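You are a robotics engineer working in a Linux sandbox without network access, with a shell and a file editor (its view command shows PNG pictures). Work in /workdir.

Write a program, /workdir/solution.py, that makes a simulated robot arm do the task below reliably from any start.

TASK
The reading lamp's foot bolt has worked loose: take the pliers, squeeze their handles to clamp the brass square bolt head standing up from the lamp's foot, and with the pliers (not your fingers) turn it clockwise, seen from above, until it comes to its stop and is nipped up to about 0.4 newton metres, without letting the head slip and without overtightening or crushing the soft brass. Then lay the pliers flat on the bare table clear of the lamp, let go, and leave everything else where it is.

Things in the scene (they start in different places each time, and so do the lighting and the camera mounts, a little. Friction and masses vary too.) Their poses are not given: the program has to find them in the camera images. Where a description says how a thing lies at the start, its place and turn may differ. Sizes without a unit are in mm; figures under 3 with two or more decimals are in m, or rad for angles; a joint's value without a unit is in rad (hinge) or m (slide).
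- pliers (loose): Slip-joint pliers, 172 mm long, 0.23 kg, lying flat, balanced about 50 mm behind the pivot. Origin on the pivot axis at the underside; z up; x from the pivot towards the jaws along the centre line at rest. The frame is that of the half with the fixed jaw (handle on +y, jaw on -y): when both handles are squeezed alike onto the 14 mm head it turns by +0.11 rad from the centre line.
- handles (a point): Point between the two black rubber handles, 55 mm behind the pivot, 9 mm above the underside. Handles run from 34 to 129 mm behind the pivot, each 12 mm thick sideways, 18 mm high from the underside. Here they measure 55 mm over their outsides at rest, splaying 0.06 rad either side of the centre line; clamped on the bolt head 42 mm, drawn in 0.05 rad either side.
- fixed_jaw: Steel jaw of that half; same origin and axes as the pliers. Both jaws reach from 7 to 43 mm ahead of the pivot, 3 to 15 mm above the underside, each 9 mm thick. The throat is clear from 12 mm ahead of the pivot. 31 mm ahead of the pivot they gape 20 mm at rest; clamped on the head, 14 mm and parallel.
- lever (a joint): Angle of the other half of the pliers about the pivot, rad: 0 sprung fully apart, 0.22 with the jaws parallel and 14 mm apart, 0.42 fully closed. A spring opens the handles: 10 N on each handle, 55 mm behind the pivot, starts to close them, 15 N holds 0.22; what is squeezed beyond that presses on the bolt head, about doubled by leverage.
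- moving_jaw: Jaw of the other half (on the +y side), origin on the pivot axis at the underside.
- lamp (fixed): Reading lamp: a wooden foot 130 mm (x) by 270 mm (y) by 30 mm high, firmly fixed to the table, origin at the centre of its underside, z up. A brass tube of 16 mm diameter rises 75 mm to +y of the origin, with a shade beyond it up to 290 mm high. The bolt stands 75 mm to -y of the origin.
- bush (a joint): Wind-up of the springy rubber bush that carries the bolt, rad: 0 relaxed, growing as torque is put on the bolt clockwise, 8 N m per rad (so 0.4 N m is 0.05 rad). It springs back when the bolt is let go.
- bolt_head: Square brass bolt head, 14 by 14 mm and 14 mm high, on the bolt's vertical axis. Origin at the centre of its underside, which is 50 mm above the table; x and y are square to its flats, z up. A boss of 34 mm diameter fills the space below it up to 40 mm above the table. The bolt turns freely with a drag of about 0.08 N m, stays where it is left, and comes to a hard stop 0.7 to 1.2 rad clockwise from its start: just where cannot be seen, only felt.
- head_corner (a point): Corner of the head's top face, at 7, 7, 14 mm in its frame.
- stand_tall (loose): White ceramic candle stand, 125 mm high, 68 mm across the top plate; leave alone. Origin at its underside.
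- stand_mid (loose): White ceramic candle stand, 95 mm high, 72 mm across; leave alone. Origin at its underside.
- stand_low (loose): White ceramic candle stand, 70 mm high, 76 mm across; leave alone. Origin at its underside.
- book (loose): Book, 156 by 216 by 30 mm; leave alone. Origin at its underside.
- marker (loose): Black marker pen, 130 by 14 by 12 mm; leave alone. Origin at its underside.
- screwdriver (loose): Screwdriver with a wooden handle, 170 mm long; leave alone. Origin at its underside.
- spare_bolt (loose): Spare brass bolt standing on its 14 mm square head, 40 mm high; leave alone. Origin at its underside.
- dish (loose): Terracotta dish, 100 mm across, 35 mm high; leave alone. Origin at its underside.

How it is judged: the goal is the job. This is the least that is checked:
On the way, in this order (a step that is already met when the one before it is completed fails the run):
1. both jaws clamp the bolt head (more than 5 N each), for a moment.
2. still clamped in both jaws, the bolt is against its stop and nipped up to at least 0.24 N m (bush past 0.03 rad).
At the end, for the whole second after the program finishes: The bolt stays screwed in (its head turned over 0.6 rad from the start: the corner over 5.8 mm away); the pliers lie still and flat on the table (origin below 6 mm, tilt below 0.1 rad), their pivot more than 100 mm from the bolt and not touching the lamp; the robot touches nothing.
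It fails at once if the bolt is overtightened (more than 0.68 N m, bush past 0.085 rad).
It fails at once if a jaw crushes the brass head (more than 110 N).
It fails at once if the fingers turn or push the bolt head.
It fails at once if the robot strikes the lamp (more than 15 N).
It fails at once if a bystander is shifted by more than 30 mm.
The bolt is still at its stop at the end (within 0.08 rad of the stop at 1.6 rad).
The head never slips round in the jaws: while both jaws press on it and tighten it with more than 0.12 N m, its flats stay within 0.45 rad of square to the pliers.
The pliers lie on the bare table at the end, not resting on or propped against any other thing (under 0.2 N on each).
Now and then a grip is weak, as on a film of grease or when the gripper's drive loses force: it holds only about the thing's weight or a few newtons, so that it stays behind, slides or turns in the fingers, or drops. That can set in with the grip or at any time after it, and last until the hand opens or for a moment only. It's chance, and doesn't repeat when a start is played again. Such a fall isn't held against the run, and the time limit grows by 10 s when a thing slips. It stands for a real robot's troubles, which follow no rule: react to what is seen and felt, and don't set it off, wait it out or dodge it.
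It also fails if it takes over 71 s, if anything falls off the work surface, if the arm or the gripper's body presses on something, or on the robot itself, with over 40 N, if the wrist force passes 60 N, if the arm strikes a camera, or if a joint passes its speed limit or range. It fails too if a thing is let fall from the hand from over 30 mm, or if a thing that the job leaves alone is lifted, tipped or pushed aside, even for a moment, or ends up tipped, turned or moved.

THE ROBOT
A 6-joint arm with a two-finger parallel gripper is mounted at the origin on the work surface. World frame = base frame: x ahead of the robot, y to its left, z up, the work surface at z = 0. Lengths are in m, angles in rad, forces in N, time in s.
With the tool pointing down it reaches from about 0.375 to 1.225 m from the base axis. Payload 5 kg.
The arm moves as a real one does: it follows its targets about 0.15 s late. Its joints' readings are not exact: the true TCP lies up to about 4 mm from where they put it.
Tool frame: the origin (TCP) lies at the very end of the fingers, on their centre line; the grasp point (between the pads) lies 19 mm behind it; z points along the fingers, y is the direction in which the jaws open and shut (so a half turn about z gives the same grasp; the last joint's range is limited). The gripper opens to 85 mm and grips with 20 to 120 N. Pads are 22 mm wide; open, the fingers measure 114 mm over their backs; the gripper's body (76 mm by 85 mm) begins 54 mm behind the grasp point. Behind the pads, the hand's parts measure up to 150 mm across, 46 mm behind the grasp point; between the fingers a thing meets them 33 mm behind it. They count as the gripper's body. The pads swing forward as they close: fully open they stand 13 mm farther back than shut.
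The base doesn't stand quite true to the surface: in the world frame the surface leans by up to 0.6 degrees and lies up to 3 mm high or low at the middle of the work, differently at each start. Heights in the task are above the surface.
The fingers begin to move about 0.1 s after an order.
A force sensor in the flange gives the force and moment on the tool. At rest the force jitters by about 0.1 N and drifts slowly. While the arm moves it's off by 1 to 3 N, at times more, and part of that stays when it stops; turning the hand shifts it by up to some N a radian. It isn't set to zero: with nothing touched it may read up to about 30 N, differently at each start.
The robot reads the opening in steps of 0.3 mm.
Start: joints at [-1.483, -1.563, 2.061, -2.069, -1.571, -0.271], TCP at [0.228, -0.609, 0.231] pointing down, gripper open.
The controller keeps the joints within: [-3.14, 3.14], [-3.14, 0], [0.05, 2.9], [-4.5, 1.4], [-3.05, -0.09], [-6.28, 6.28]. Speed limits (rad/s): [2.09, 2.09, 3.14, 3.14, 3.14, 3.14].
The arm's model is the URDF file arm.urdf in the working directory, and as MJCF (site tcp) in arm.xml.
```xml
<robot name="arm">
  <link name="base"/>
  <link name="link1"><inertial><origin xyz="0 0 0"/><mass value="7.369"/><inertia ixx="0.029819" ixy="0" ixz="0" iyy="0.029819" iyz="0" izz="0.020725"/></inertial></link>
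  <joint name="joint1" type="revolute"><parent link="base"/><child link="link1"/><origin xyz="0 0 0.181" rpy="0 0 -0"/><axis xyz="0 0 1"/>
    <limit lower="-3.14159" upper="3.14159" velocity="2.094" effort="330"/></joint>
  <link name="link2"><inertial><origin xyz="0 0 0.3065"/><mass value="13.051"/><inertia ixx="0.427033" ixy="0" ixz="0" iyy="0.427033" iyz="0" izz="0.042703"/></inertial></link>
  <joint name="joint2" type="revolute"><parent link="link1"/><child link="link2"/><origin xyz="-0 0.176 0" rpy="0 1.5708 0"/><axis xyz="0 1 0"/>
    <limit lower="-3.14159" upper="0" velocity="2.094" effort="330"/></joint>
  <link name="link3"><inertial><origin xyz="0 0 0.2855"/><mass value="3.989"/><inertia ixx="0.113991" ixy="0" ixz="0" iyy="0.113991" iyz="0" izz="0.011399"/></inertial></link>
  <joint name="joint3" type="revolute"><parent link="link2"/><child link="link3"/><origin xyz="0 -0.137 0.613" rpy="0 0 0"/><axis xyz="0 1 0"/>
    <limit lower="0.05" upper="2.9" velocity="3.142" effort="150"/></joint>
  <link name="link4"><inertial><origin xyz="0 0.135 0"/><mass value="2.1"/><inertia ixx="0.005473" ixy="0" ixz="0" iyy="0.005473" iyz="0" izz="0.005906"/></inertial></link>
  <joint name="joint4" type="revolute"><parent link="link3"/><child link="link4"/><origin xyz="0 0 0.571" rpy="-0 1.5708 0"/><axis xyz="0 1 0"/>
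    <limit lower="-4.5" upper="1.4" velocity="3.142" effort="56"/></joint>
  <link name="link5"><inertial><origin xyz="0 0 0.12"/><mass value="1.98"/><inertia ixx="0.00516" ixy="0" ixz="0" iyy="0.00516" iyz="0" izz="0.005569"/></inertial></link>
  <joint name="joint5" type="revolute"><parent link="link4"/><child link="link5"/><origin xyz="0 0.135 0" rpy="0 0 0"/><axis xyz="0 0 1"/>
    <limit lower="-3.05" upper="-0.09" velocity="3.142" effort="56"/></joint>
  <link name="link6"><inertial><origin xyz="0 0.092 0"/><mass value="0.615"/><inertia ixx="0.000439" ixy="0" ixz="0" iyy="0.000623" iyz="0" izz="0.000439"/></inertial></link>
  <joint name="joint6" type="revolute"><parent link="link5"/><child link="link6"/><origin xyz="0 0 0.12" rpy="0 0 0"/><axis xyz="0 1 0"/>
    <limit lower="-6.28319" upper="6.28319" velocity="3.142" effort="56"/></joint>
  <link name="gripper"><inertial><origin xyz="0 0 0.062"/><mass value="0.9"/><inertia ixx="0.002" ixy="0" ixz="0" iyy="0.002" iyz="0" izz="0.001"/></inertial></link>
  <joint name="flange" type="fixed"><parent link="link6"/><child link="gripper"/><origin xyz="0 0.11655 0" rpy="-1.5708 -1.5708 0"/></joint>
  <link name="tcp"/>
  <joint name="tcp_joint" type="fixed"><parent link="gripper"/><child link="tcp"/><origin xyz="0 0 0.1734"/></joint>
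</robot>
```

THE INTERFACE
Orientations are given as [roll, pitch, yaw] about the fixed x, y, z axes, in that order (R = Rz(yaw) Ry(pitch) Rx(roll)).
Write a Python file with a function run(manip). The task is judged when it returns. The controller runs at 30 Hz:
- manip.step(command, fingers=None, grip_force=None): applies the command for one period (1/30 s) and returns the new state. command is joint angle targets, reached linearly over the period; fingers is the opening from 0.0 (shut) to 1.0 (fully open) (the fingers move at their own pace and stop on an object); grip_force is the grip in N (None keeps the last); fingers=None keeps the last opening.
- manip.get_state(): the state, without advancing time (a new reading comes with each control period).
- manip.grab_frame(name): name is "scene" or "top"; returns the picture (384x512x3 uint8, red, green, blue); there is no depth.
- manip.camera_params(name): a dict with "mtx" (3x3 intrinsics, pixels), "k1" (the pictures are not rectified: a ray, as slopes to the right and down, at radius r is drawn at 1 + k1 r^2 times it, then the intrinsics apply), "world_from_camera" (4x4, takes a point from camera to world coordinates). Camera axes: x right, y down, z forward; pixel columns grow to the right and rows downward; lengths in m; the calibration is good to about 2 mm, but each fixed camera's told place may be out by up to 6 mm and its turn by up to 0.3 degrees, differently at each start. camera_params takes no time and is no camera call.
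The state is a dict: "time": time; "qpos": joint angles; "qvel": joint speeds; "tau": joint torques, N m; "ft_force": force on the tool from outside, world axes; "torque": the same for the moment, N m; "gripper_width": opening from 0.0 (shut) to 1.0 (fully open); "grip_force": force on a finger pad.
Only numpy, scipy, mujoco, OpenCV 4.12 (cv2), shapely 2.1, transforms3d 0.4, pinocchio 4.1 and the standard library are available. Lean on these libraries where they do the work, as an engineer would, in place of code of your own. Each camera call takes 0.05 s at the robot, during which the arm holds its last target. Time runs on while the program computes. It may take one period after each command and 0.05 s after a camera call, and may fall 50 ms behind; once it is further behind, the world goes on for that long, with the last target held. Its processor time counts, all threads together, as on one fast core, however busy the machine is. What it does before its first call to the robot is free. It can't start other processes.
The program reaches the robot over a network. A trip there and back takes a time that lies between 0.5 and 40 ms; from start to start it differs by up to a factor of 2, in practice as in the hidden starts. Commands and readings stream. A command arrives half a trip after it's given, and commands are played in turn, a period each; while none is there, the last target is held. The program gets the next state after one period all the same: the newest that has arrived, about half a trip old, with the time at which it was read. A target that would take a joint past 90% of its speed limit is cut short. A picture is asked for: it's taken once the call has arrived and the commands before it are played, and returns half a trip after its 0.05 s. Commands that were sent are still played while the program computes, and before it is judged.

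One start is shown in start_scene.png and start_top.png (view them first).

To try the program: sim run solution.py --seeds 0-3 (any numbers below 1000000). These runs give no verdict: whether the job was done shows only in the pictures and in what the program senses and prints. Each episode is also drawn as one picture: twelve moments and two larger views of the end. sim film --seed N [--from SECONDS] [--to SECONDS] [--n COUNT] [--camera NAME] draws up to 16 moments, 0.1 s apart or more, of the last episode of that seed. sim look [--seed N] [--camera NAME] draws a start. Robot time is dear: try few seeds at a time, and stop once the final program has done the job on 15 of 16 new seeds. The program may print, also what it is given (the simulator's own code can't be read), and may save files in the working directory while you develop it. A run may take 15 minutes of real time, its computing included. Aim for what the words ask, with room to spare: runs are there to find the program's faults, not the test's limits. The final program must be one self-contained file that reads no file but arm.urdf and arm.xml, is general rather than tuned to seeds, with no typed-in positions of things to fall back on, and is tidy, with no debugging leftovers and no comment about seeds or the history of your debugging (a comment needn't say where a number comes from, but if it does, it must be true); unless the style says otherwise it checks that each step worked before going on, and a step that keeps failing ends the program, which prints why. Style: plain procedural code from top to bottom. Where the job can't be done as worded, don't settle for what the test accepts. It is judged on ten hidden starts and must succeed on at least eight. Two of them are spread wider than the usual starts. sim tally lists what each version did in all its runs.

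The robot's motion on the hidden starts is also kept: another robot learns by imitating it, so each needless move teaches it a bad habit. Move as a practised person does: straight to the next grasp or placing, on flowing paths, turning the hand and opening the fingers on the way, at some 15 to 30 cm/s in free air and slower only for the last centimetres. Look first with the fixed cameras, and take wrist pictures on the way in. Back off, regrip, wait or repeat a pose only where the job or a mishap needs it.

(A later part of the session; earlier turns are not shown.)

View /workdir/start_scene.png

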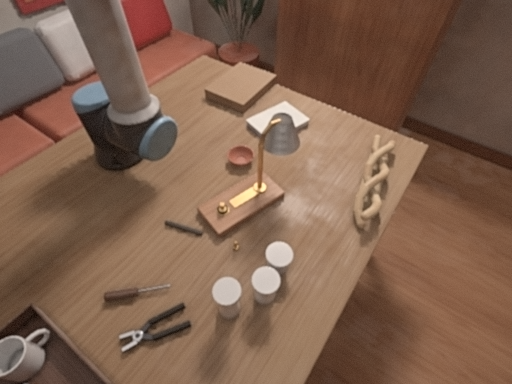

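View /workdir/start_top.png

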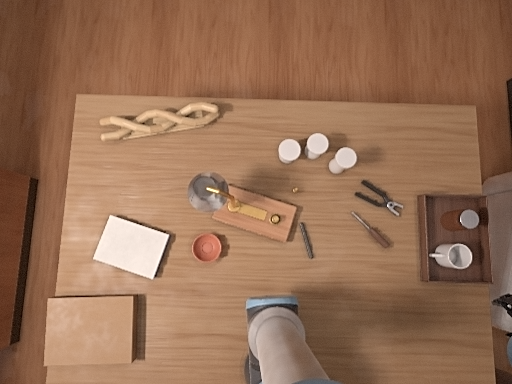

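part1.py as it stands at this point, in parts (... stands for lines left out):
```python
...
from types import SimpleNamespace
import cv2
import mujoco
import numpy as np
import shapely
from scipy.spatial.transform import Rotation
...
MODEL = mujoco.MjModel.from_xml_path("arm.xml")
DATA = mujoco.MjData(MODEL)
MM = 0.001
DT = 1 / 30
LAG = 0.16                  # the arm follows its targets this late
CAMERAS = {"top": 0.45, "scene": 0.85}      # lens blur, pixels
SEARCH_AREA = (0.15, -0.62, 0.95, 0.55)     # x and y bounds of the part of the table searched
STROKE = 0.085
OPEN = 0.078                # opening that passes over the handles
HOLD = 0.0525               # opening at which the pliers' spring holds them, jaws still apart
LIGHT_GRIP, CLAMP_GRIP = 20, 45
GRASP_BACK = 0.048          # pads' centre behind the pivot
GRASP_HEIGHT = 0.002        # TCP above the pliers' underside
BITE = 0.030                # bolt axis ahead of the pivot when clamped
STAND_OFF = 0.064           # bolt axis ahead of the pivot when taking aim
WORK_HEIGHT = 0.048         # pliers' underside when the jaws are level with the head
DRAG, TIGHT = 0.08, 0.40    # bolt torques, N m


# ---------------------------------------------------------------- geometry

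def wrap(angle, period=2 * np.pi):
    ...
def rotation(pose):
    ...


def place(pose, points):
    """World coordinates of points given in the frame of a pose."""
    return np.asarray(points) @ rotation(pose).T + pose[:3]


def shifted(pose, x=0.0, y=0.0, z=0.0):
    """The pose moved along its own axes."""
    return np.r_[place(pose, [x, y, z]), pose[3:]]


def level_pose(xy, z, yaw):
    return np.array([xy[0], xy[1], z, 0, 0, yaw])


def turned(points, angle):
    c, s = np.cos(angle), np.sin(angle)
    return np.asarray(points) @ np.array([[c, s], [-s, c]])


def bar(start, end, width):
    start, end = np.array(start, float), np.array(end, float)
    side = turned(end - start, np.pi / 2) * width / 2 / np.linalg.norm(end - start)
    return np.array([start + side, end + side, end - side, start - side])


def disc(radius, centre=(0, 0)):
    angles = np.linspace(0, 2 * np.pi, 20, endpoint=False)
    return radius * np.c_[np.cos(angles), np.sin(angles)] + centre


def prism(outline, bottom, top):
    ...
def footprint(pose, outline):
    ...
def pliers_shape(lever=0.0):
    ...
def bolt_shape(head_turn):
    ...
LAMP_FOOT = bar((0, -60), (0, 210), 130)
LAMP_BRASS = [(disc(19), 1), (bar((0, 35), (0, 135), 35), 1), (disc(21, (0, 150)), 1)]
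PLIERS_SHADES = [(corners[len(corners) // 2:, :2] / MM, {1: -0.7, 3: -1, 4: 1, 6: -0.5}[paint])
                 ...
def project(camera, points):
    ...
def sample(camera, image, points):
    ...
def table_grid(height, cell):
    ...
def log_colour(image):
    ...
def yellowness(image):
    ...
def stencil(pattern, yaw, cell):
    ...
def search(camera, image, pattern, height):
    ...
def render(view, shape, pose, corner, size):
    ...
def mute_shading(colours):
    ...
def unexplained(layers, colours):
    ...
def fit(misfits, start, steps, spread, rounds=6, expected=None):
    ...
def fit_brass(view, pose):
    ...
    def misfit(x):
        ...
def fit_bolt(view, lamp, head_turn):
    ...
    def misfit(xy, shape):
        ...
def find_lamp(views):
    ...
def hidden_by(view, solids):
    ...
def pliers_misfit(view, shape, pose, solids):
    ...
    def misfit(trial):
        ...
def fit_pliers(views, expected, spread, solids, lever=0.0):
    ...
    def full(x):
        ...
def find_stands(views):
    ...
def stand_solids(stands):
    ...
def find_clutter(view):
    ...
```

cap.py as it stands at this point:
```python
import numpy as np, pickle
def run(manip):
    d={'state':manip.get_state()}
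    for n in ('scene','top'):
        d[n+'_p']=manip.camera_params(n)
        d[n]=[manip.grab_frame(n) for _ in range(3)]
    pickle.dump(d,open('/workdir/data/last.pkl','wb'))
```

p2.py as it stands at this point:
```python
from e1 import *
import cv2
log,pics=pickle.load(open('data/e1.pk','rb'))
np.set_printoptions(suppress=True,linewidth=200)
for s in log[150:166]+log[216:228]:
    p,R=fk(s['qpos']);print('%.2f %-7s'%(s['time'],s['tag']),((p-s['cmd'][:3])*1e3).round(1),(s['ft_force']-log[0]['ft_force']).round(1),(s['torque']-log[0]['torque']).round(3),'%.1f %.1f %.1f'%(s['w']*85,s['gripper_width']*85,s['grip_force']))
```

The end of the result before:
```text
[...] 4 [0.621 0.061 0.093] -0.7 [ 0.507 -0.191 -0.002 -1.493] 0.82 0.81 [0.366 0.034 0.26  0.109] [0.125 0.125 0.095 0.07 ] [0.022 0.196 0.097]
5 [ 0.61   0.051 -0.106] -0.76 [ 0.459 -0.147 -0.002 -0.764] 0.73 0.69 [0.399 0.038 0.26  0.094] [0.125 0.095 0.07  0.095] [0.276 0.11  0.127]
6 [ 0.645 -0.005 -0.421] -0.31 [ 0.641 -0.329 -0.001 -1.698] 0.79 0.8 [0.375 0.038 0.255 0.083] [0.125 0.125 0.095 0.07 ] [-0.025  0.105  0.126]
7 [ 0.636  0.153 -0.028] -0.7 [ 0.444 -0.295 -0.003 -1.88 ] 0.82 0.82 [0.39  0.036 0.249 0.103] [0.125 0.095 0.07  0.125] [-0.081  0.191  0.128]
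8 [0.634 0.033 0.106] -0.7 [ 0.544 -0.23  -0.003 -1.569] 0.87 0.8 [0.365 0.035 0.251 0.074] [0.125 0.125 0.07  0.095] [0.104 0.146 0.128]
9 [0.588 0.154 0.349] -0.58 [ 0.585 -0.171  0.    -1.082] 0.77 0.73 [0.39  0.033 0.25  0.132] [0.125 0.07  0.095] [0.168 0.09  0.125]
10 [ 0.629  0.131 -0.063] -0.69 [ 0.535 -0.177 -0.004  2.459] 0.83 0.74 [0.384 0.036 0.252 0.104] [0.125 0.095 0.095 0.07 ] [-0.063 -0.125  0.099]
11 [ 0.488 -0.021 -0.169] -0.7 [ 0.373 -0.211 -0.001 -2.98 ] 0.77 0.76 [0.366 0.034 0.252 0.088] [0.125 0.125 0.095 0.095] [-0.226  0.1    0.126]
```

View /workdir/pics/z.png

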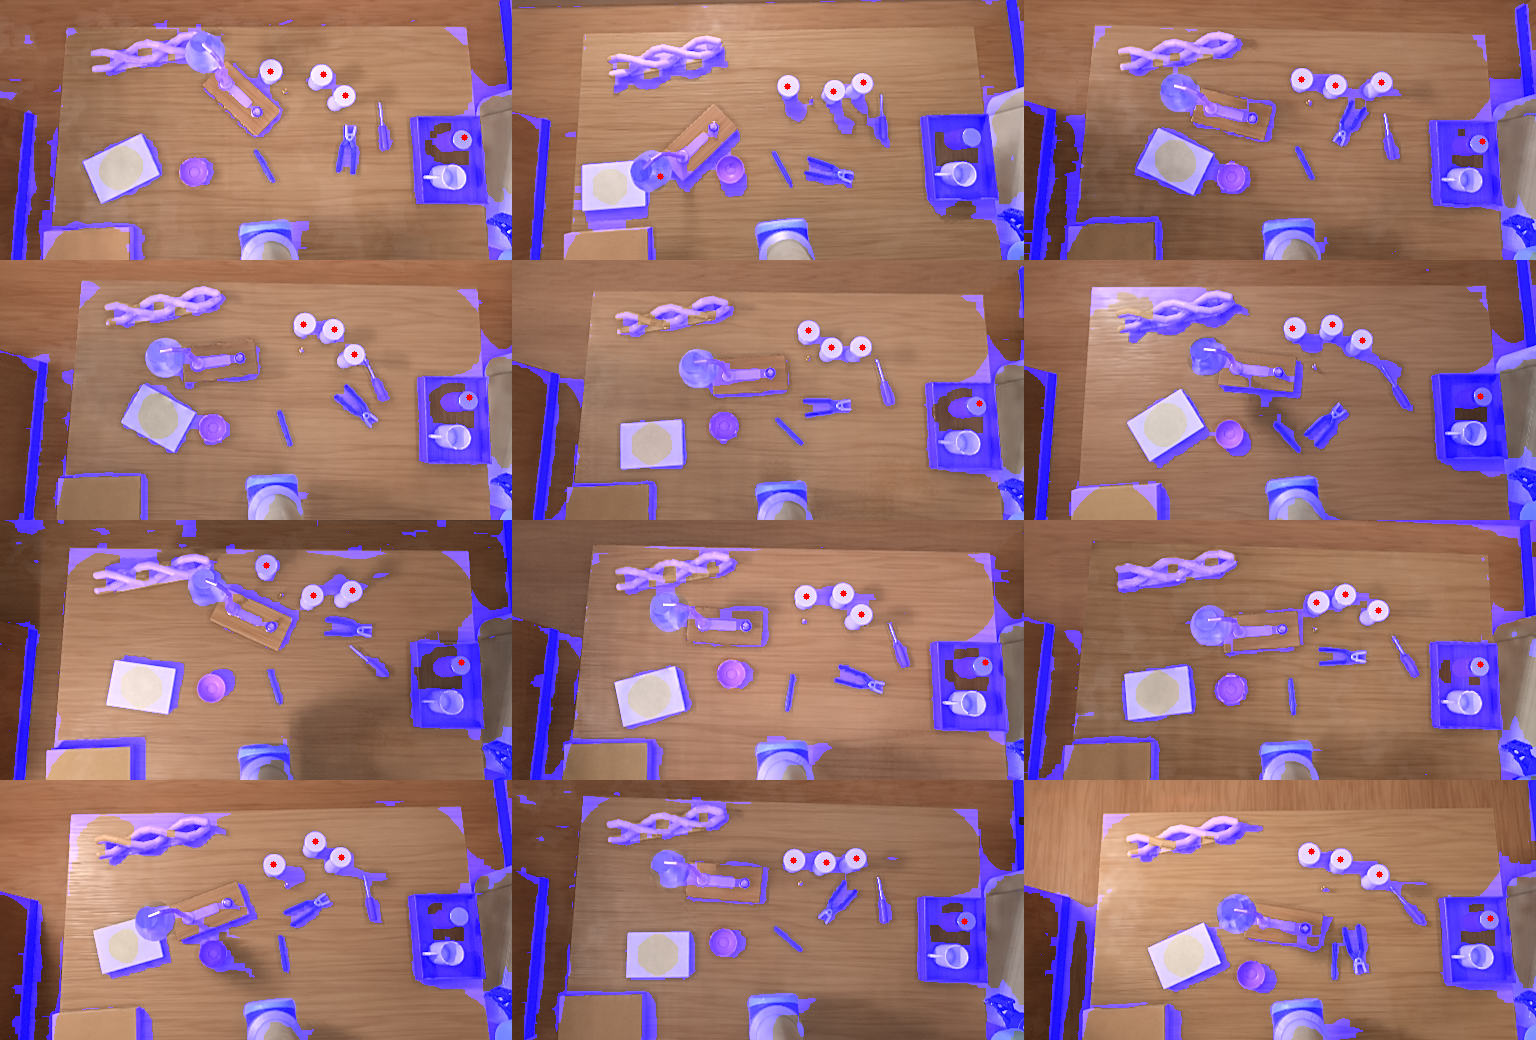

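```bash
cd /workdir; python3 - <<'E'
s=open('part1.py').read()
s=s.replace('''def shifted(pose, x=0.0, y=0.0, z=0.0):
    """The pose moved along its own axes."""
    return np.r_[place(pose, [x, y, z]), pose[3:]]
''','''def shifted(pose, x=0.0, y=0.0, z=0.0):
    """The pose moved along its own axes."""
    return np.r_[place(pose, [x, y, z]), pose[3:]]


def raised(pose, height):
    return pose + [0, 0, height, 0, 0, 0]


def compose(pose, inner):
    """World pose of a pose given in the frame of another, whose whole turns it keeps."""
    angles = Rotation.from_matrix(rotation(pose) @ rotation(inner)).as_euler("xyz")
    angles[2] = pose[5] + wrap(angles[2] - pose[5])
    return np.r_[place(pose, inner[:3]), angles]


def inverse(pose):
    back = rotation(pose).T
    return np.r_[-back @ pose[:3], Rotation.from_matrix(back).as_euler("xyz")]
''').replace("STAND_OFF = 0.064","STAND_OFF = 0.068")
open('part1.py','w').write(s)
E
cat > part2.py <<'E'

def take_pictures(robot, views, count):
    for view in views:
        view.image = np.mean([robot.manip.grab_frame(view.name) for _ in range(count)], 0, np.float32)


def find_pliers(scene, solids):
    """The pose of the pliers where they lie, or None."""
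    top = scene.views[0]
    pose, score = search(top.camera, top.image[..., 1:].mean(-1), PLIERS_SHADES, 0.014)
    pose, share = fit_pliers(scene.views, pose, [0.02, 0.02, 0.003, 0, 0, 0.2], solids)
    print("pliers", pose.round(4), score, share)  #DBG
    return level_pose(pose, 0, pose[5]) if share > 0.4 else None


def survey(robot):
    """Looks the table over. Returns the scene and the pliers' pose, or None."""
    views = [SimpleNamespace(name=name, blur=blur, camera={
        key: np.array(value) for key, value in robot.manip.camera_params(name).items()})
        for name, blur in CAMERAS.items()]
    take_pictures(robot, views, 3)
    found = find_lamp(views)
    if found is None:
        return None
    lamp, head_turn = found
    stands = find_stands(views)
    obstacles = [(shapely.Point(x, y).buffer(0.037), height) for x, y, height in stands]
    obstacles += [(footprint(lamp, outline), height) for outline, height in (
        (LAMP_FOOT, 0.030), (disc(17), 0.040), (disc(10), 0.064),
        (disc(8, (0, 150)), 0.29), (disc(58, (0, 220)), 0.29))]
    scene = SimpleNamespace(views=views, lamp=lamp, obstacles=obstacles, solids=stand_solids(stands),
                            heading=lamp[5] + np.pi / 2 + head_turn, turned=0.0, tight=False)
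    print("lamp", lamp.round(4), "head", head_turn)  #DBG
    for view in views:
        view.empty = np.zeros_like(view.image)
    pliers = find_pliers(scene, scene.solids)
    if pliers is None:
        return None
    outline = place(pliers, prism(bar((-140, 0), (55, 0), 86), 0, 18))
    for view in views:
        gap = np.uint8(hidden_by(view, [outline]) & ~hidden_by(view, scene.solids))
        view.empty = np.where(gap[..., None], cv2.medianBlur(np.uint8(view.image), 61), view.image)
    scene.clutter = find_clutter(views[0])
    return scene, pliers


# ---------------------------------------------------------------- the arm

def tool_frame(joints):
    DATA.qpos[:] = joints
    mujoco.mj_kinematics(MODEL, DATA)
    return DATA.site("tcp").xpos.copy(), DATA.site("tcp").xmat.reshape(3, 3).copy()


def solve_joints(position, orientation, joints):
    jacobian = np.zeros((6, 6))
    for _ in range(3):
        at, axes = tool_frame(joints)
        mujoco.mj_comPos(MODEL, DATA)
        mujoco.mj_jacSite(MODEL, DATA, jacobian[:3], jacobian[3:], MODEL.site("tcp").id)
        error = np.r_[position - at, Rotation.from_matrix(orientation @ axes.T).as_rotvec()]
        joints = joints + np.linalg.solve(jacobian, error)
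    return joints


def hand_pose(robot):
    """The hand's pose by the joint readings."""
    position, axes = tool_frame(robot.state["qpos"])
    angles = Rotation.from_matrix(axes @ robot.mount).as_euler("xyz")
    angles[2] = robot.target[5] + wrap(angles[2] - robot.target[5])
    return np.r_[position, angles]


def width(robot):
    return robot.state["gripper_width"] * STROKE


def wrench(robot):
    return np.r_[robot.state["ft_force"], robot.state["torque"]]


def hand_solids(pose, opening):
    half = opening / MM / 2
    knuckle = max(68, half + 32.5)
    parts = [prism(bar((0, s * half), (0, s * (half + 14.5)), 22), 4, 55) for s in (1, -1)]
    parts += [prism(bar((0, -knuckle), (0, knuckle), 30), 55, 120), prism(disc(45), 73, 350)]
    return [place(pose, part) for part in parts]


def arm_solids(robot):
    """Convex solids around the hand and the links, where they are now."""
    solids = hand_solids(hand_pose(robot), width(robot))
    ball = np.vstack([prism(disc(np.cos(a)), -np.sin(a), np.sin(a)) for a in (0.2, 0.7, 1.2)])
    for link, radius, ends in (("link2", 70, [[0, 0, 0], [0, 0, 0.613]]),
                               ("link3", 55, [[0, 0, 0], [0, 0, 0.571]]),
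                               ("link4", 52, [[0, -0.03, 0], [0, 0.135, 0]]),
                               ("link5", 50, [[0, 0, -0.03], [0, 0, 0.12]])):
        body = DATA.body(link)
        ends = np.array(ends) @ body.xmat.reshape(3, 3).T + body.xpos
        solids.append(np.vstack([end + radius * ball for end in ends]))
    return solids


def clearance(scene, solids):
    """Least level distance from the solids to the things that reach up to them."""
    least = np.inf
    for solid in solids:
        points = np.linspace(*np.split(solid, 2), 12).reshape(-1, 3)
        for outline, height in scene.obstacles:
            low = points[points[:, 2] < height + 0.004, :2]
            if len(low):
                least = min(least, shapely.multipoints(low).convex_hull.distance(outline))
    return least


def step(robot, target=None):
    if target is not None:
        robot.target = target
        robot.joints = solve_joints(target[:3], rotation(target) @ robot.mount, robot.joints)
    robot.state = robot.manip.step(robot.joints, robot.opening / STROKE, robot.grip)


def hold(robot, seconds):
    """Keeps still. Returns the mean wrench."""
    readings = []
    for _ in range(round(seconds / DT)):
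        step(robot)
        readings.append(wrench(robot))
    return np.mean(readings, axis=0)


def move(robot, goals, speed=0.27, stop=None):
    """Flows through the goals with rounded corners. Returns False if stop() cut it short."""
    changes, last, overlap = np.zeros((0, 6)), robot.target, 0
    for goal in goals:
        cruise = max(np.linalg.norm((goal - last)[:3]) / speed, abs(goal - last)[3:].max() / 1.6)
        ramp = int(np.clip(np.sqrt(cruise / 2), 0.1, 0.5) / DT)
        pace = np.convolve(np.ones(max(round(cruise / DT), ramp)), np.hanning(ramp + 2)[1:-1])
        begin = len(changes) - min(overlap, int(0.85 * ramp))
        changes = np.pad(changes, ((0, begin + len(pace) - len(changes)), (0, 0)))
        changes[begin:] += np.outer(pace / pace.sum(), goal - last)
        last, overlap = goal, ramp
    for target in robot.target + np.cumsum(changes, axis=0):
        step(robot, target)
        if stop and stop():
            return False
    return True


def route(scene, start, goal):
    """Goals that lift the hand, take it over whatever stands near its way, and lower it."""
    way = shapely.LineString([start[:2], goal[:2]])
    tops = [top for outline, top in scene.obstacles if top < 0.2 and outline.distance(way) < 0.12]
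    height = max(max(tops, default=0) + 0.03, 0.07, goal[2] + 0.02)
    above = [raised(pose, height - pose[2]) for pose in (start, goal) if pose[2] < height - 0.002]
    return above + [goal]


# ---------------------------------------------------------------- the job

def dropped(robot):
    return robot.state["grip_force"] < 0.5 and width(robot) < robot.opening + 0.001


def held_pose(robot):
    """Where the pliers will be once the hand has reached its target."""
    return compose(robot.target, inverse(robot.grasp))


def choose_grasp(scene, pliers):
    """The hand's pose in the pliers' frame: upright, unless it has to lean past something."""
    def grasp(lean):
        return np.array([-GRASP_BACK, 0, GRASP_HEIGHT + 0.008 * abs(lean), 0, lean, 0])

    def merit(lean):
        room = clearance(scene, hand_solids(compose(pliers, grasp(lean)), OPEN))
        return min(room, 0.014) - 0.005 * abs(lean)

    return grasp(0 if merit(0) >= 0.014 else max(np.linspace(-0.5, 0.5, 11), key=merit))


def face(robot, scene, yaw):
    """Picks the side of the hand that is to face the jaws. Returns the yaw, unwound to suit."""
    turn = wrap(yaw - robot.target[5], np.pi)
    wrist_at_bolt = robot.joints[5] - robot.joints[0] - turn - wrap(scene.heading - yaw)
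    if not -5.5 < wrist_at_bolt < 4.2:
        turn += np.pi * np.sign(wrist_at_bolt)
    if abs(wrap(yaw - robot.target[5] - turn)) > 1:
        robot.mount = robot.mount @ np.diag([-1, -1, 1])
        robot.target = compose(robot.target, level_pose((0, 0), 0, np.pi))
    return robot.target[5] + turn


def pick_up(robot, scene, pliers):
    robot.grasp = choose_grasp(scene, pliers)
    pliers = np.r_[pliers[:5], face(robot, scene, pliers[5])]
    goal = compose(pliers, robot.grasp)
    robot.opening, robot.grip = OPEN, LIGHT_GRIP
    move(robot, route(scene, robot.target, goal))
    unloaded = hold(robot, 0.15)
    for _ in range(45):
        robot.opening = max(HOLD, robot.opening - (0.07 if robot.opening > 0.064 else 0.025) * DT)
        pressed = wrench(robot)[2] - unloaded[2] > 6      # the pads swing down as they close
        step(robot, raised(robot.target, 0.0005) if pressed else None)
        if width(robot) < HOLD + 0.0007:
            break
    return robot.state["grip_force"] > 5


def take_aim(robot, scene):
    """Carries the pliers to just short of the head, and measures how they sit in the hand."""
    heading = robot.target[5] + wrap(scene.heading - robot.target[5])
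    ready = shifted(level_pose(scene.lamp, WORK_HEIGHT, heading), -STAND_OFF)
    if not move(robot, route(scene, robot.target, compose(ready, robot.grasp)), stop=lambda: dropped(robot)):
        return False
    hold(robot, LAG)
    take_pictures(robot, scene.views, 1)
    robot.state = robot.manip.get_state()
    hand = hand_pose(robot)
    seen, share = fit_pliers(scene.views, ready, [0.01, 0.01, 0.002, 0, 0.02, 0.02],
                             scene.solids + arm_solids(robot), lever=0.05)
    print("seen", compose(inverse(ready), seen).round(4), share)  #DBG
    robot.grasp = compose(inverse(seen), hand)
    return share > 0.3


def clamp(robot, scene):
    heading = robot.target[5] + wrap(scene.heading - robot.target[5])
    goal = compose(shifted(level_pose(scene.lamp, WORK_HEIGHT, heading), -BITE), robot.grasp)
    unloaded = wrench(robot)
    if not move(robot, [goal], 0.04, lambda: np.linalg.norm((wrench(robot) - unloaded)[:3]) > 8):
        return False
    hold(robot, LAG)
    robot.unloaded = hold(robot, 0.15)
    for i in range(50):
        robot.opening = max(0.034, robot.opening - 0.02 * DT)
        robot.grip = np.interp(i, [22, 40], [LIGHT_GRIP, CLAMP_GRIP])
        force = (wrench(robot) - robot.unloaded)[:3]
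        step(robot, robot.target + np.r_[0.0002 * DT * force, 0, 0, 0])
    print("shift", compose(inverse(goal), robot.target).round(4), width(robot))  #DBG
    return True


def tighten(robot, scene):
    axis = place(inverse(robot.grasp), [BITE, 0, 0.009])
    start = robot.target[5]
    history = []
    while start - robot.target[5] < 1.5:
        hand = hand_pose(robot)
        load = wrench(robot) - robot.unloaded
        torque = load[5] + np.cross(place(hand, [0, 0, 0.29]) - place(hand, axis), load[:3])[2]
        history.append(torque)
        if len(history) > 60 and np.mean(history[-3:]) - np.mean(history[-50:-25]) > 0.2:
            break
        target = robot.target - [0, 0, 0, 0, 0, (0.3 if start - robot.target[5] < 0.3 else 0.1) * DT]
        target[:3] += place(robot.target, axis) - place(target, axis) + 0.0001 * DT * (load[:3] - load[:3].clip(-3, 3))
        step(robot, target)
    hold(robot, 0.5)
    print("turned", start - robot.target[5], "end", wrap(robot.target[5] - scene.lamp[5] - np.pi / 2))  #DBG
    for i in range(20):
        robot.opening = np.interp(i, [0, 12], [0.042, HOLD])
        step(robot)
    robot.grip = LIGHT_GRIP
    move(robot, [raised(robot.target, 0.04)], 0.1)
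    hold(robot, 0.3)


def run(manip):
    state = manip.get_state()
    robot = SimpleNamespace(manip=manip, state=state, joints=np.array(state["qpos"]), target=np.zeros(6),
                            mount=np.diag([1.0, -1.0, -1.0]), opening=STROKE, grip=LIGHT_GRIP)
    robot.target = hand_pose(robot)
    scene, pliers = survey(robot)
    print(pick_up(robot, scene, pliers) and take_aim(robot, scene) and clamp(robot, scene) and tighten(robot, scene))
E
cat > tail.py <<'E'

_run=run
def run(manip):
    import pickle,sys,types
    log=[];pics=[]
    class W:
        def __getattr__(s,k): return getattr(manip,k)
        def step(s,q,f=None,g=None):
            st=manip.step(q,f,g);fr=sys._getframe(1)
            while fr.f_code.co_name in('step','move','hold'):fr=fr.f_back
            log.append(dict(st,q=np.array(q),w=f,g=g,tag=fr.f_code.co_name));return st
        def grab_frame(s,n):
            im=manip.grab_frame(n);pics.append((n,im,manip.get_state()));return im
    cams={n:manip.camera_params(n) for n in CAMERAS}
    try:_run(W())
    finally:pickle.dump((log,pics,cams,globals().get('DBG')),open('/workdir/data/last.pk','wb'))
E
cat > go.sh <<'E'
cat part1.py part2.py tail.py > dev.py
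for s in "$@"; do sim run dev.py --seeds $s | grep -v '^1 run'; mv data/last.pk data/r$s.pk; done
E
cat > lg.py <<'E'
import sys,pickle
exec(open('part1.py').read()+open('part2.py').read())
log,pics,cams,_=pickle.load(open(f'data/r{sys.argv[1]}.pk','rb'))
np.set_printoptions(suppress=True,linewidth=200)
tags=sys.argv[2].split(',');L=[s for s in log if s['tag'] in tags or tags==['all']]
f0=L[0]['ft_force'];m0=L[0]['torque']
t0,t1=(float(sys.argv[4]),float(sys.argv[5])) if len(sys.argv)>4 else (0,99)
for s in L[::int(sys.argv[3])]:
    if not t0<=s['time']<=t1:continue
    p,R=tool_frame(s['qpos']);yaw=np.arctan2(R[1,0],R[0,0]);Z=rotation(level_pose(p,0,yaw))
    F=(s['ft_force']-f0)@Z;M=(s['torque']-m0)@Z
    print('%.2f %-8s'%(s['time'],s['tag'][:8]),'%.1f %.1f %.1f'%tuple(p*1e3),'%.3f'%yaw,'F %5.1f %5.1f %5.1f'%tuple(F),'M %5.2f %5.2f %6.3f'%tuple(M),'T %5.2f %5.2f'%(M[2]-.078*F[1],M[2]+.078*F[1]),'w %.1f %.1f g %.1f'%(s['w']*85,s['gripper_width']*85,s['grip_force']))
E
bash go.sh 4; python3 lg.py 4 clamp,tighten 3
```

```text
seed 4: ran (23.31 s, 0.95 s of it while the program computed)
  peaks (forces smoothed over 0.04 s; joint_speed as a share of its limit): {'wrist_N': 13.48, 'joint_speed': 0.46}
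  printed:
    lamp [0.6204 0.0615 0.     0.     0.     0.093 ] head -0.6662136684949452
    pliers [ 0.5071 -0.1915 -0.0016  0.      0.     -1.4938] 0.8169882297515869 0.8146947490225582
    seen [ 0.002   0.0059 -0.0002  0.      0.0026 -0.0067] 0.8047584811631654
    shift [-0.0004 -0.0005  0.0002  0.      0.     -0.    ] 0.04019683840749414
    turned 1.0199999999999994 end -1.6795353378385163
    None
seed 4 drawn, picture: /workdir/pics/film_17_4.png
8.19 clamp    557.4 -35.9 49.9 0.998 F   0.0   0.0   0.0 M  0.00  0.00  0.000 T  0.00  0.00 w 52.5 52.6 g 9.7
8.29 clamp    557.4 -35.9 49.9 0.998 F  -0.2   0.0  -0.1 M  0.02 -0.03  0.007 T  0.01  0.01 w 52.5 52.6 g 9.7
8.39 clamp    557.5 -35.8 49.9 0.998 F   0.0   0.1  -0.1 M  0.03 -0.03  0.016 T  0.01  0.02 w 52.5 52.6 g 9.7
8.49 clamp    558.0 -35.2 49.9 0.998 F  -0.3   0.4   0.0 M  0.03  0.01  0.003 T -0.03  0.03 w 52.5 52.6 g 9.7
8.59 clamp    559.4 -33.7 49.9 0.998 F  -1.3  -0.2  -0.6 M  0.02  0.03  0.020 T  0.03  0.01 w 52.5 52.6 g 9.7
8.69 clamp    561.5 -31.4 49.9 0.999 F  -0.8  -0.5  -0.4 M  0.02  0.03  0.011 T  0.05 -0.03 w 52.5 52.6 g 9.7
8.79 clamp    564.0 -28.7 49.9 0.999 F  -1.0   0.0  -0.2 M  0.02  0.01 -0.005 T -0.01 -0.00 w 52.5 52.6 g 9.6
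8.89 clamp    566.7 -25.7 49.9 1.000 F  -0.7  -0.0   0.2 M -0.01  0.01  0.016 T  0.02  0.02 w 52.5 52.6 g 9.6
8.99 clamp    569.4 -22.7 49.9 1.001 F  -0.7   0.1  -0.5 M  0.03  0.01  0.003 T -0.01  0.01 w 52.5 52.6 g 9.6
9.09 clamp    572.2 -19.7 49.9 1.002 F  -1.1  -0.3   0.2 M  0.01  0.02  0.012 T  0.03 -0.01 w 52.5 52.6 g 9.6
9.19 clamp    574.9 -16.7 49.9 1.002 F  -1.1   0.4  -0.1 M  0.03  0.00  0.001 T -0.03  0.03 w 52.5 52.6 g 9.6
9.29 clamp    577.5 -13.9 49.9 1.003 F  -1.1  -0.2  -0.4 M  0.00 -0.01  0.011 T  0.03 -0.01 w 52.5 52.6 g 9.6
9.39 clamp    579.7 -11.5 49.9 1.004 F  -0.7  -0.1  -0.0 M  0.03 -0.02  0.011 T  0.02  0.00 w 52.5 52.6 g 9.6
9.49 clamp    581.1 -9.9 49.9 1.004 F  -0.7  -0.2   0.2 M -0.01 -0.02  0.008 T  0.02 -0.00 w 52.5 52.6 g 9.6
9.59 clamp    581.7 -9.2 49.9 1.004 F  -1.2  -0.1  -0.0 M  0.01  0.00 -0.005 T -0.00 -0.01 w 52.5 52.6 g 9.6
9.69 clamp    581.9 -9.0 49.9 1.004 F  -0.9  -0.6   0.0 M  0.02  0.00 -0.007 T  0.04 -0.05 w 52.5 52.6 g 9.6
9.79 clamp    581.9 -9.0 49.9 1.004 F  -1.1  -0.5  -0.1 M  0.01  0.01  0.021 T  0.06 -0.02 w 52.5 52.6 g 9.6
9.89 clamp    582.0 -9.0 49.9 1.004 F  -1.1  -0.4  -0.1 M  0.01  0.02  0.008 T  0.04 -0.02 w 51.2 52.6 g 9.6
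9.99 clamp    582.0 -9.0 49.9 1.004 F  -1.1  -0.5  -0.0 M -0.02  0.02  0.019 T  0.06 -0.02 w 49.2 51.6 g 10.1
10.09 clamp    582.0 -9.0 49.9 1.004 F  -1.3  -0.7  -0.1 M -0.01  0.03  0.026 T  0.08 -0.03 w 47.2 49.6 g 11.1
10.19 clamp    582.0 -9.0 49.9 1.004 F  -1.3  -1.0  -0.3 M -0.19  0.08 -0.035 T  0.04 -0.11 w 45.2 47.5 g 13.6
10.29 clamp    582.1 -9.1 50.0 1.004 F  -1.7  -2.3  -0.1 M -0.62  0.15 -0.154 T  0.02 -0.33 w 43.2 45.8 g 16.6
10.39 clamp    582.3 -9.2 50.1 1.004 F  -1.6  -3.6  -0.3 M -0.94  0.17 -0.260 T  0.02 -0.54 w 41.2 43.7 g 19.0
10.49 clamp    582.3 -9.3 50.1 1.004 F  -2.4  -3.6   0.1 M -0.92  0.33 -0.223 T  0.06 -0.51 w 39.2 43.0 g 20.8
10.59 clamp    582.4 -9.3 50.1 1.004 F  -2.4  -3.2   0.1 M -0.85  0.29 -0.217 T  0.03 -0.46 w 37.2 43.0 g 20.8
10.69 clamp    582.4 -9.4 50.1 1.004 F  -3.2  -3.1   0.2 M -0.84  0.52 -0.161 T  0.08 -0.41 w 35.2 42.2 g 24.9
10.79 clamp    582.4 -9.4 50.1 1.004 F  -2.7  -2.7   0.3 M -0.72  0.40 -0.126 T  0.09 -0.34 w 34.0 41.5 g 29.2
10.89 clamp    582.4 -9.4 50.1 1.004 F  -2.9  -2.4   0.9 M -0.64  0.47 -0.104 T  0.08 -0.29 w 34.0 41.2 g 33.3
10.99 clamp    582.4 -9.5 50.1 1.004 F  -2.8  -2.1   1.0 M -0.57  0.51 -0.107 T  0.05 -0.27 w 34.0 40.7 g 37.4
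11.09 clamp    582.4 -9.5 50.1 1.004 F  -3.1  -2.1   1.1 M -0.51  0.51 -0.096 T  0.07 -0.26 w 34.0 40.4 g 41.5
11.19 clamp    582.4 -9.6 50.2 1.004 F  -3.2  -1.8   1.3 M -0.46  0.55 -0.047 T  0.09 -0.19 w 34.0 40.2 g 45.6
11.29 clamp    582.4 -9.6 50.2 1.004 F  -2.4  -1.4   1.3 M -0.40  0.36 -0.072 T  0.04 -0.18 w 34.0 40.2 g 45.3
11.39 clamp    582.4 -9.6 50.2 1.004 F  -2.1  -1.3   1.0 M -0.38  0.25 -0.048 T  0.06 -0.15 w 34.0 40.2 g 45.3
11.49 clamp    582.4 -9.6 50.2 1.004 F  -1.7  -1.5   1.0 M -0.37  0.16 -0.051 T  0.07 -0.17 w 34.0 40.2 g 45.3
11.59 tighten  582.3 -9.6 50.3 1.003 F  -1.3  -1.4   0.9 M -0.36  0.04 -0.012 T  0.10 -0.12 w 34.0 40.2 g 45.3
11.69 tighten  581.2 -8.9 50.3 0.987 F   0.9  -1.5   0.4 M -0.28 -0.51  0.018 T  0.13 -0.10 w 34.0 40.2 g 45.3
11.79 tighten  579.5 -7.8 50.3 0.961 F   2.8  -1.9   0.4 M -0.30 -1.01 -0.006 T  0.14 -0.15 w 34.0 40.2 g 45.3
11.89 tighten  577.5 -6.5 50.3 0.932 F   4.1  -1.4   0.5 M -0.27 -1.54  0.005 T  0.11 -0.11 w 34.0 39.9 g 45.2
11.99 tighten  575.6 -5.1 50.3 0.902 F   6.4  -1.8  -0.2 M -0.20 -2.08  0.011 T  0.15 -0.13 w 34.0 39.9 g 45.2
12.09 tighten  573.7 -3.6 50.4 0.872 F   8.0  -1.7  -0.5 M -0.14 -2.52  0.054 T  0.19 -0.08 w 34.0 39.9 g 45.2
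12.19 tighten  571.9 -2.1 50.4 0.842 F   8.6  -1.0  -0.5 M -0.10 -2.63  0.059 T  0.14 -0.02 w 34.0 39.9 g 45.3
12.29 tighten  570.1 -0.5 50.4 0.812 F   9.6  -0.9  -1.2 M  0.03 -3.04  0.097 T  0.17  0.03 w 34.0 39.9 g 45.2
12.39 tighten  568.3 1.1 50.4 0.782 F   9.6  -0.5  -0.1 M  0.11 -3.10  0.089 T  0.13  0.05 w 34.0 39.9 g 45.1
12.49 tighten  566.6 2.8 50.5 0.752 F   9.3  -0.5  -0.8 M  0.22 -3.13  0.150 T  0.19  0.11 w 34.0 39.9 g 45.2
12.59 tighten  565.0 4.4 50.5 0.723 F  10.3   0.5  -0.6 M  0.32 -3.24  0.148 T  0.11  0.19 w 34.0 39.9 g 45.3
12.69 tighten  564.0 5.6 50.5 0.704 F  10.9   0.1  -0.4 M  0.36 -3.43  0.149 T  0.14  0.16 w 34.0 39.9 g 45.1
12.79 tighten  563.4 6.4 50.5 0.692 F  10.6  -0.1  -0.4 M  0.40 -3.41  0.195 T  0.20  0.19 w 34.0 39.9 g 45.1
12.89 tighten  562.8 7.0 50.5 0.681 F  10.7   0.6  -0.9 M  0.44 -3.39  0.175 T  0.13  0.22 w 34.0 39.9 g 45.2
12.99 tighten  562.3 7.7 50.5 0.671 F  10.3   0.2  -0.5 M  0.46 -3.31  0.211 T  0.19  0.23 w 34.0 39.9 g 45.2
13.09 tighten  561.8 8.3 50.5 0.661 F  10.0   0.6  -0.6 M  0.49 -3.29  0.208 T  0.16  0.26 w 34.0 39.9 g 45.2
13.19 tighten  561.3 9.0 50.5 0.651 F   9.9   0.8  -0.4 M  0.51 -3.25  0.233 T  0.17  0.30 w 34.0 39.9 g 45.2
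13.29 tighten  560.8 9.6 50.5 0.641 F  10.3   0.9  -0.6 M  0.54 -3.23  0.251 T  0.18  0.32 w 34.0 39.9 g 45.3
13.39 tighten  560.4 10.3 50.5 0.631 F  10.0   1.0  -0.4 M  0.54 -3.20  0.232 T  0.16  0.31 w 34.0 39.9 g 45.3
13.49 tighten  559.9 10.9 50.5 0.621 F   9.5   0.7  -0.5 M  0.56 -3.15  0.242 T  0.19  0.30 w 34.0 39.9 g 45.3
13.59 tighten  559.4 11.6 50.5 0.611 F   9.4   1.0  -0.5 M  0.58 -3.15  0.237 T  0.16  0.32 w 34.0 39.9 g 45.3
13.69 tighten  559.0 12.2 50.5 0.601 F   9.6   1.2  -0.5 M  0.61 -3.11  0.238 T  0.15  0.33 w 34.0 39.9 g 45.3
13.79 tighten  558.5 12.9 50.5 0.591 F   9.1   0.6  -0.8 M  0.62 -3.08  0.256 T  0.21  0.31 w 34.0 39.9 g 45.3
13.89 tighten  558.1 13.6 50.5 0.581 F   9.4   0.8  -0.6 M  0.62 -3.07  0.258 T  0.19  0.32 w 34.0 39.9 g 45.3
13.99 tighten  557.7 14.3 50.5 0.571 F   9.3   0.8  -0.5 M  0.65 -3.04  0.276 T  0.21  0.34 w 34.0 39.9 g 45.3
14.09 tighten  557.2 15.0 50.5 0.561 F   9.3   0.8  -0.3 M  0.66 -3.04  0.273 T  0.21  0.33 w 34.0 39.9 g 45.3
14.19 tighten  556.8 15.6 50.5 0.551 F   9.1   0.9  -0.5 M  0.69 -3.03  0.278 T  0.20  0.35 w 34.0 39.9 g 45.3
14.29 tighten  556.4 16.3 50.5 0.541 F   8.6   1.0  -1.2 M  0.71 -3.03  0.284 T  0.21  0.36 w 34.0 39.9 g 45.4
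14.39 tighten  556.0 17.0 50.5 0.531 F   8.7   1.3  -0.7 M  0.75 -3.01  0.290 T  0.19  0.39 w 34.0 39.9 g 45.4
14.49 tighten  555.6 17.7 50.5 0.521 F   8.5   1.2  -0.3 M  0.77 -3.02  0.301 T  0.20  0.40 w 34.0 39.9 g 45.4
14.59 tighten  555.2 18.4 50.5 0.511 F   8.4   0.9  -0.3 M  0.77 -3.00  0.317 T  0.24  0.39 w 34.0 39.9 g 45.4
14.69 tighten  554.8 19.1 50.5 0.501 F   8.6   1.3  -0.6 M  0.80 -3.01  0.297 T  0.19  0.40 w 34.0 39.9 g 45.4
14.79 tighten  554.4 19.8 50.5 0.491 F   8.5   1.0  -0.7 M  0.80 -3.01  0.326 T  0.25  0.40 w 34.0 39.9 g 45.4
14.89 tighten  554.1 20.6 50.5 0.481 F   8.6   1.1  -1.1 M  0.85 -3.00  0.326 T  0.24  0.41 w 34.0 39.9 g 45.4
14.99 tighten  553.7 21.3 50.5 0.471 F   8.4   1.3  -0.7 M  0.87 -3.00  0.334 T  0.23  0.43 w 34.0 39.9 g 45.4
15.09 tighten  553.3 22.0 50.5 0.461 F   8.0   0.6  -0.9 M  0.87 -3.01  0.344 T  0.30  0.39 w 34.0 39.9 g 45.4
15.19 tighten  553.0 22.7 50.5 0.451 F   8.6   1.1  -0.9 M  0.90 -3.01  0.342 T  0.25  0.43 w 34.0 39.9 g 45.3
15.29 tighten  552.6 23.4 50.5 0.441 F   8.5   1.5  -0.8 M  0.93 -3.02  0.355 T  0.24  0.47 w 34.0 39.9 g 45.3
15.39 tighten  552.3 24.2 50.5 0.431 F   8.5   1.3  -0.3 M  0.96 -2.99  0.355 T  0.25  0.46 w 34.0 39.9 g 45.3
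15.49 tighten  552.0 24.9 50.5 0.421 F   8.5   1.7  -0.6 M  0.98 -3.02  0.369 T  0.23  0.50 w 34.0 39.9 g 45.3
15.59 tighten  551.6 25.6 50.5 0.411 F   8.5   1.6  -0.5 M  0.99 -3.03  0.387 T  0.26  0.51 w 34.0 39.9 g 45.3
15.69 tighten  551.3 26.4 50.6 0.401 F   7.9   1.9  -0.2 M  1.01 -3.00  0.381 T  0.24  0.53 w 34.0 39.9 g 45.3
15.79 tighten  551.0 27.1 50.6 0.391 F   8.0   1.8  -0.2 M  1.03 -3.01  0.402 T  0.26  0.54 w 34.0 39.9 g 45.3
15.89 tighten  550.7 27.9 50.6 0.381 F   8.3   1.4  -0.5 M  1.04 -3.00  0.394 T  0.29  0.50 w 34.0 39.9 g 45.3
15.99 tighten  550.4 28.6 50.6 0.371 F   8.2   1.9  -1.2 M  1.07 -3.01  0.382 T  0.24  0.53 w 34.0 39.9 g 45.3
16.09 tighten  550.1 29.4 50.6 0.361 F   8.2   1.6  -1.2 M  1.10 -3.01  0.399 T  0.27  0.53 w 34.0 39.9 g 45.3
16.19 tighten  549.8 30.1 50.6 0.351 F   7.7   2.0  -1.0 M  1.12 -3.00  0.420 T  0.27  0.58 w 34.0 39.9 g 45.3
16.29 tighten  549.6 30.9 50.6 0.341 F   7.4   1.6  -1.1 M  1.14 -3.01  0.415 T  0.29  0.54 w 34.0 39.9 g 45.3
16.39 tighten  549.3 31.7 50.6 0.331 F   8.1   1.8  -0.7 M  1.16 -3.02  0.443 T  0.31  0.58 w 34.0 39.9 g 45.3
16.49 tighten  549.0 32.4 50.6 0.321 F   8.1   1.7  -0.3 M  1.18 -3.04  0.456 T  0.32  0.59 w 34.0 39.9 g 45.3
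16.59 tighten  548.8 33.2 50.6 0.311 F   8.2   1.6  -0.9 M  1.18 -2.92  0.448 T  0.33  0.57 w 34.0 39.9 g 45.4
16.69 tighten  548.5 33.9 50.6 0.301 F   8.0   1.8  -0.3 M  1.19 -2.93  0.451 T  0.31  0.59 w 34.0 39.9 g 45.4
16.79 tighten  548.3 34.7 50.6 0.291 F   7.7   1.9  -0.7 M  1.21 -2.93  0.445 T  0.29  0.60 w 34.0 39.9 g 45.4
16.89 tighten  548.1 35.5 50.6 0.281 F   7.4   1.9  -0.8 M  1.25 -2.90  0.446 T  0.30  0.60 w 34.0 39.9 g 45.4
16.99 tighten  547.8 36.3 50.6 0.271 F   7.5   2.2  -0.6 M  1.27 -2.91  0.457 T  0.29  0.63 w 34.0 39.9 g 45.4
17.09 tighten  547.6 37.0 50.6 0.261 F   7.9   2.5  -0.6 M  1.31 -2.91  0.469 T  0.28  0.66 w 34.0 39.9 g 45.4
17.19 tighten  547.4 37.8 50.6 0.251 F   7.7   2.0  -0.6 M  1.30 -2.93  0.481 T  0.32  0.64 w 34.0 39.9 g 45.4
17.29 tighten  547.2 38.6 50.6 0.241 F   7.7   2.2  -0.5 M  1.32 -2.96  0.496 T  0.33  0.67 w 34.0 39.9 g 45.4
17.39 tighten  547.0 39.4 50.6 0.231 F   8.2   2.3  -0.5 M  1.33 -2.97  0.498 T  0.32  0.68 w 34.0 39.9 g 45.4
17.49 tighten  546.8 40.2 50.6 0.221 F   8.6   2.3  -1.0 M  1.35 -2.97  0.499 T  0.32  0.68 w 34.0 39.9 g 45.4
17.59 tighten  546.7 41.0 50.6 0.211 F   8.1   2.6  -0.7 M  1.38 -2.97  0.504 T  0.30  0.71 w 34.0 39.9 g 45.4
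17.69 tighten  546.5 41.8 50.6 0.201 F   8.4   2.5  -0.9 M  1.39 -2.96  0.508 T  0.32  0.70 w 34.0 39.9 g 45.4
17.79 tighten  546.3 42.6 50.6 0.191 F   8.1   2.6  -0.8 M  1.41 -2.95  0.527 T  0.33  0.73 w 34.0 39.9 g 45.4
17.89 tighten  546.2 43.4 50.6 0.181 F   7.8   2.8  -0.8 M  1.43 -2.93  0.510 T  0.29  0.73 w 34.0 39.9 g 45.4
17.99 tighten  546.1 44.1 50.6 0.171 F   7.9   2.6  -1.0 M  1.44 -2.91  0.521 T  0.32  0.72 w 34.0 39.9 g 45.4
18.09 tighten  545.9 44.9 50.6 0.161 F   8.0   2.0  -0.8 M  1.45 -2.91  0.528 T  0.38  0.68 w 34.0 39.9 g 45.4
18.19 tighten  545.8 45.7 50.7 0.151 F   7.7   2.0  -0.8 M  1.46 -2.91  0.543 T  0.39  0.70 w 34.0 39.9 g 45.4
18.29 tighten  545.7 46.5 50.7 0.141 F   7.4   2.2  -1.5 M  1.50 -2.92  0.541 T  0.37  0.71 w 34.0 39.9 g 45.4
18.39 tighten  545.6 47.3 50.7 0.131 F   7.7   1.9  -0.9 M  1.50 -2.90  0.560 T  0.41  0.71 w 34.0 39.9 g 45.4
18.49 tighten  545.5 48.1 50.7 0.121 F   7.4   2.5  -1.0 M  1.53 -2.91  0.557 T  0.37  0.75 w 34.0 39.9 g 45.4
18.59 tighten  545.4 48.9 50.7 0.111 F   7.2   2.4  -1.2 M  1.57 -2.90  0.558 T  0.37  0.75 w 34.0 39.9 g 45.4
18.69 tighten  545.3 49.7 50.7 0.101 F   6.6   2.6  -0.6 M  1.55 -2.77  0.552 T  0.35  0.75 w 34.0 39.9 g 45.5
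18.79 tighten  545.2 50.5 50.7 0.091 F   6.7   2.9  -0.7 M  1.60 -2.77  0.575 T  0.35  0.80 w 34.0 39.9 g 45.5
18.89 tighten  545.1 51.3 50.7 0.081 F   7.0   2.1  -0.3 M  1.60 -2.80  0.573 T  0.41  0.74 w 34.0 39.9 g 45.5
18.99 tighten  545.0 52.1 50.7 0.071 F   7.2   2.4  -0.3 M  1.62 -2.81  0.598 T  0.41  0.79 w 34.0 39.9 g 45.5
19.09 tighten  545.0 53.0 50.7 0.061 F   7.3   2.5  -1.1 M  1.66 -2.83  0.596 T  0.40  0.80 w 34.0 39.9 g 45.5
19.19 tighten  544.9 53.8 50.7 0.051 F   7.2   2.8  -0.9 M  1.63 -2.82  0.599 T  0.38  0.82 w 34.0 39.9 g 45.5
19.29 tighten  544.9 54.6 50.7 0.041 F   7.4   2.1  -0.9 M  1.54 -2.76  0.624 T  0.46  0.79 w 34.0 39.9 g 45.5
19.39 tighten  544.8 55.3 50.7 0.031 F   6.6   2.1  -0.3 M  1.49 -2.69  0.670 T  0.50  0.84 w 34.0 39.9 g 45.6
19.49 tighten  544.8 56.1 50.7 0.021 F   6.4   1.8  -0.3 M  1.44 -2.60  0.685 T  0.54  0.82 w 34.0 39.9 g 45.8
19.59 tighten  544.8 56.9 50.7 0.011 F   6.2   2.1  -0.6 M  1.40 -2.52  0.709 T  0.55  0.87 w 34.0 39.9 g 45.9
19.69 tighten  544.7 57.7 50.7 0.001 F   5.9   1.3  -0.3 M  1.36 -2.48  0.744 T  0.64  0.85 w 34.0 39.9 g 46.0
19.79 tighten  544.7 58.5 50.7 -0.009 F   5.7   1.4  -0.4 M  1.26 -2.54  0.754 T  0.65  0.86 w 34.0 39.9 g 46.0
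19.89 tighten  544.7 58.8 50.7 -0.013 F   5.7   1.4   0.0 M  1.28 -2.46  0.777 T  0.67  0.89 w 34.0 39.9 g 46.2
19.99 tighten  544.7 58.9 50.7 -0.015 F   5.7   1.4  -0.1 M  1.30 -2.46  0.777 T  0.67  0.89 w 34.0 39.9 g 46.2
20.09 tighten  544.7 59.0 50.7 -0.015 F   5.6   1.3  -0.3 M  1.29 -2.47  0.783 T  0.68  0.89 w 34.0 39.9 g 46.2
20.19 tighten  544.7 59.0 50.7 -0.015 F   5.5   1.6  -0.3 M  1.28 -2.47  0.784 T  0.66  0.91 w 34.0 39.9 g 46.2
20.29 tighten  544.7 59.0 50.7 -0.015 F   5.7   1.6  -0.4 M  1.29 -2.46  0.783 T  0.66  0.90 w 43.8 39.9 g 46.2
20.39 tighten  544.2 59.1 50.4 -0.015 F  -2.2   2.4   0.2 M  1.47 -0.20  0.510 T  0.32  0.70 w 46.4 43.5 g 19.7
20.49 tighten  543.7 59.0 50.1 -0.015 F  -3.0  -2.0   0.1 M  0.19  0.04  0.107 T  0.27 -0.05 w 49.0 46.0 g 15.3
20.59 tighten  543.7 58.9 50.1 -0.016 F  -2.7  -2.9   0.2 M -0.03  0.03  0.021 T  0.25 -0.21 w 51.6 48.8 g 11.9
20.69 tighten  543.7 58.9 50.1 -0.016 F  -2.7  -3.0  -0.0 M -0.04  0.05  0.042 T  0.28 -0.19 w 52.5 51.3 g 10.2
20.79 tighten  543.7 58.9 50.1 -0.016 F  -3.1  -3.0  -0.1 M -0.09  0.07  0.040 T  0.28 -0.20 w 52.5 52.6 g 9.7
20.89 tighten  543.7 58.9 50.1 -0.016 F  -2.9  -3.1  -0.1 M -0.09  0.07  0.051 T  0.29 -0.19 w 52.5 52.6 g 9.7
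20.99 tighten  543.7 58.9 50.1 -0.016 F  -3.0  -3.1  -0.1 M -0.09  0.06  0.040 T  0.28 -0.20 w 52.5 52.6 g 9.7
21.09 tighten  543.6 58.9 50.6 -0.016 F  -3.3  -3.1  -0.4 M -0.08  0.06  0.036 T  0.28 -0.21 w 52.5 52.6 g 9.7
21.19 tighten  543.6 58.9 53.1 -0.016 F  -3.2  -3.1  -0.9 M -0.09  0.08  0.033 T  0.27 -0.21 w 52.5 52.6 g 9.7
21.29 tighten  543.6 58.9 58.6 -0.016 F  -3.5  -3.5  -0.5 M -0.07  0.08  0.023 T  0.29 -0.25 w 52.5 52.6 g 9.7
21.39 tighten  543.7 58.8 66.6 -0.016 F  -3.2  -3.1  -0.6 M -0.10  0.06  0.037 T  0.28 -0.21 w 52.5 52.6 g 9.7
21.49 tighten  543.8 58.8 75.3 -0.016 F  -3.8  -2.5  -0.2 M -0.08  0.06  0.049 T  0.25 -0.15 w 52.5 52.6 g 9.7
21.59 tighten  543.9 58.8 82.8 -0.016 F  -3.6  -3.1   0.6 M -0.08  0.06  0.030 T  0.27 -0.21 w 52.5 52.6 g 9.7
21.69 tighten  543.9 58.8 87.6 -0.016 F  -3.2  -3.3   0.5 M -0.10  0.08  0.042 T  0.30 -0.22 w 52.5 52.6 g 9.7
21.79 tighten  543.8 58.8 89.5 -0.016 F  -3.1  -3.3   0.1 M -0.08  0.07  0.010 T  0.27 -0.25 w 52.5 52.6 g 9.7
21.89 tighten  543.8 58.8 90.0 -0.016 F  -3.3  -3.2  -0.4 M -0.07  0.07  0.035 T  0.28 -0.21 w 52.5 52.6 g 9.7
21.99 tighten  543.7 58.9 90.1 -0.016 F  -3.3  -3.1  -0.3 M -0.08  0.07  0.021 T  0.27 -0.22 w 52.5 52.6 g 9.7
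```

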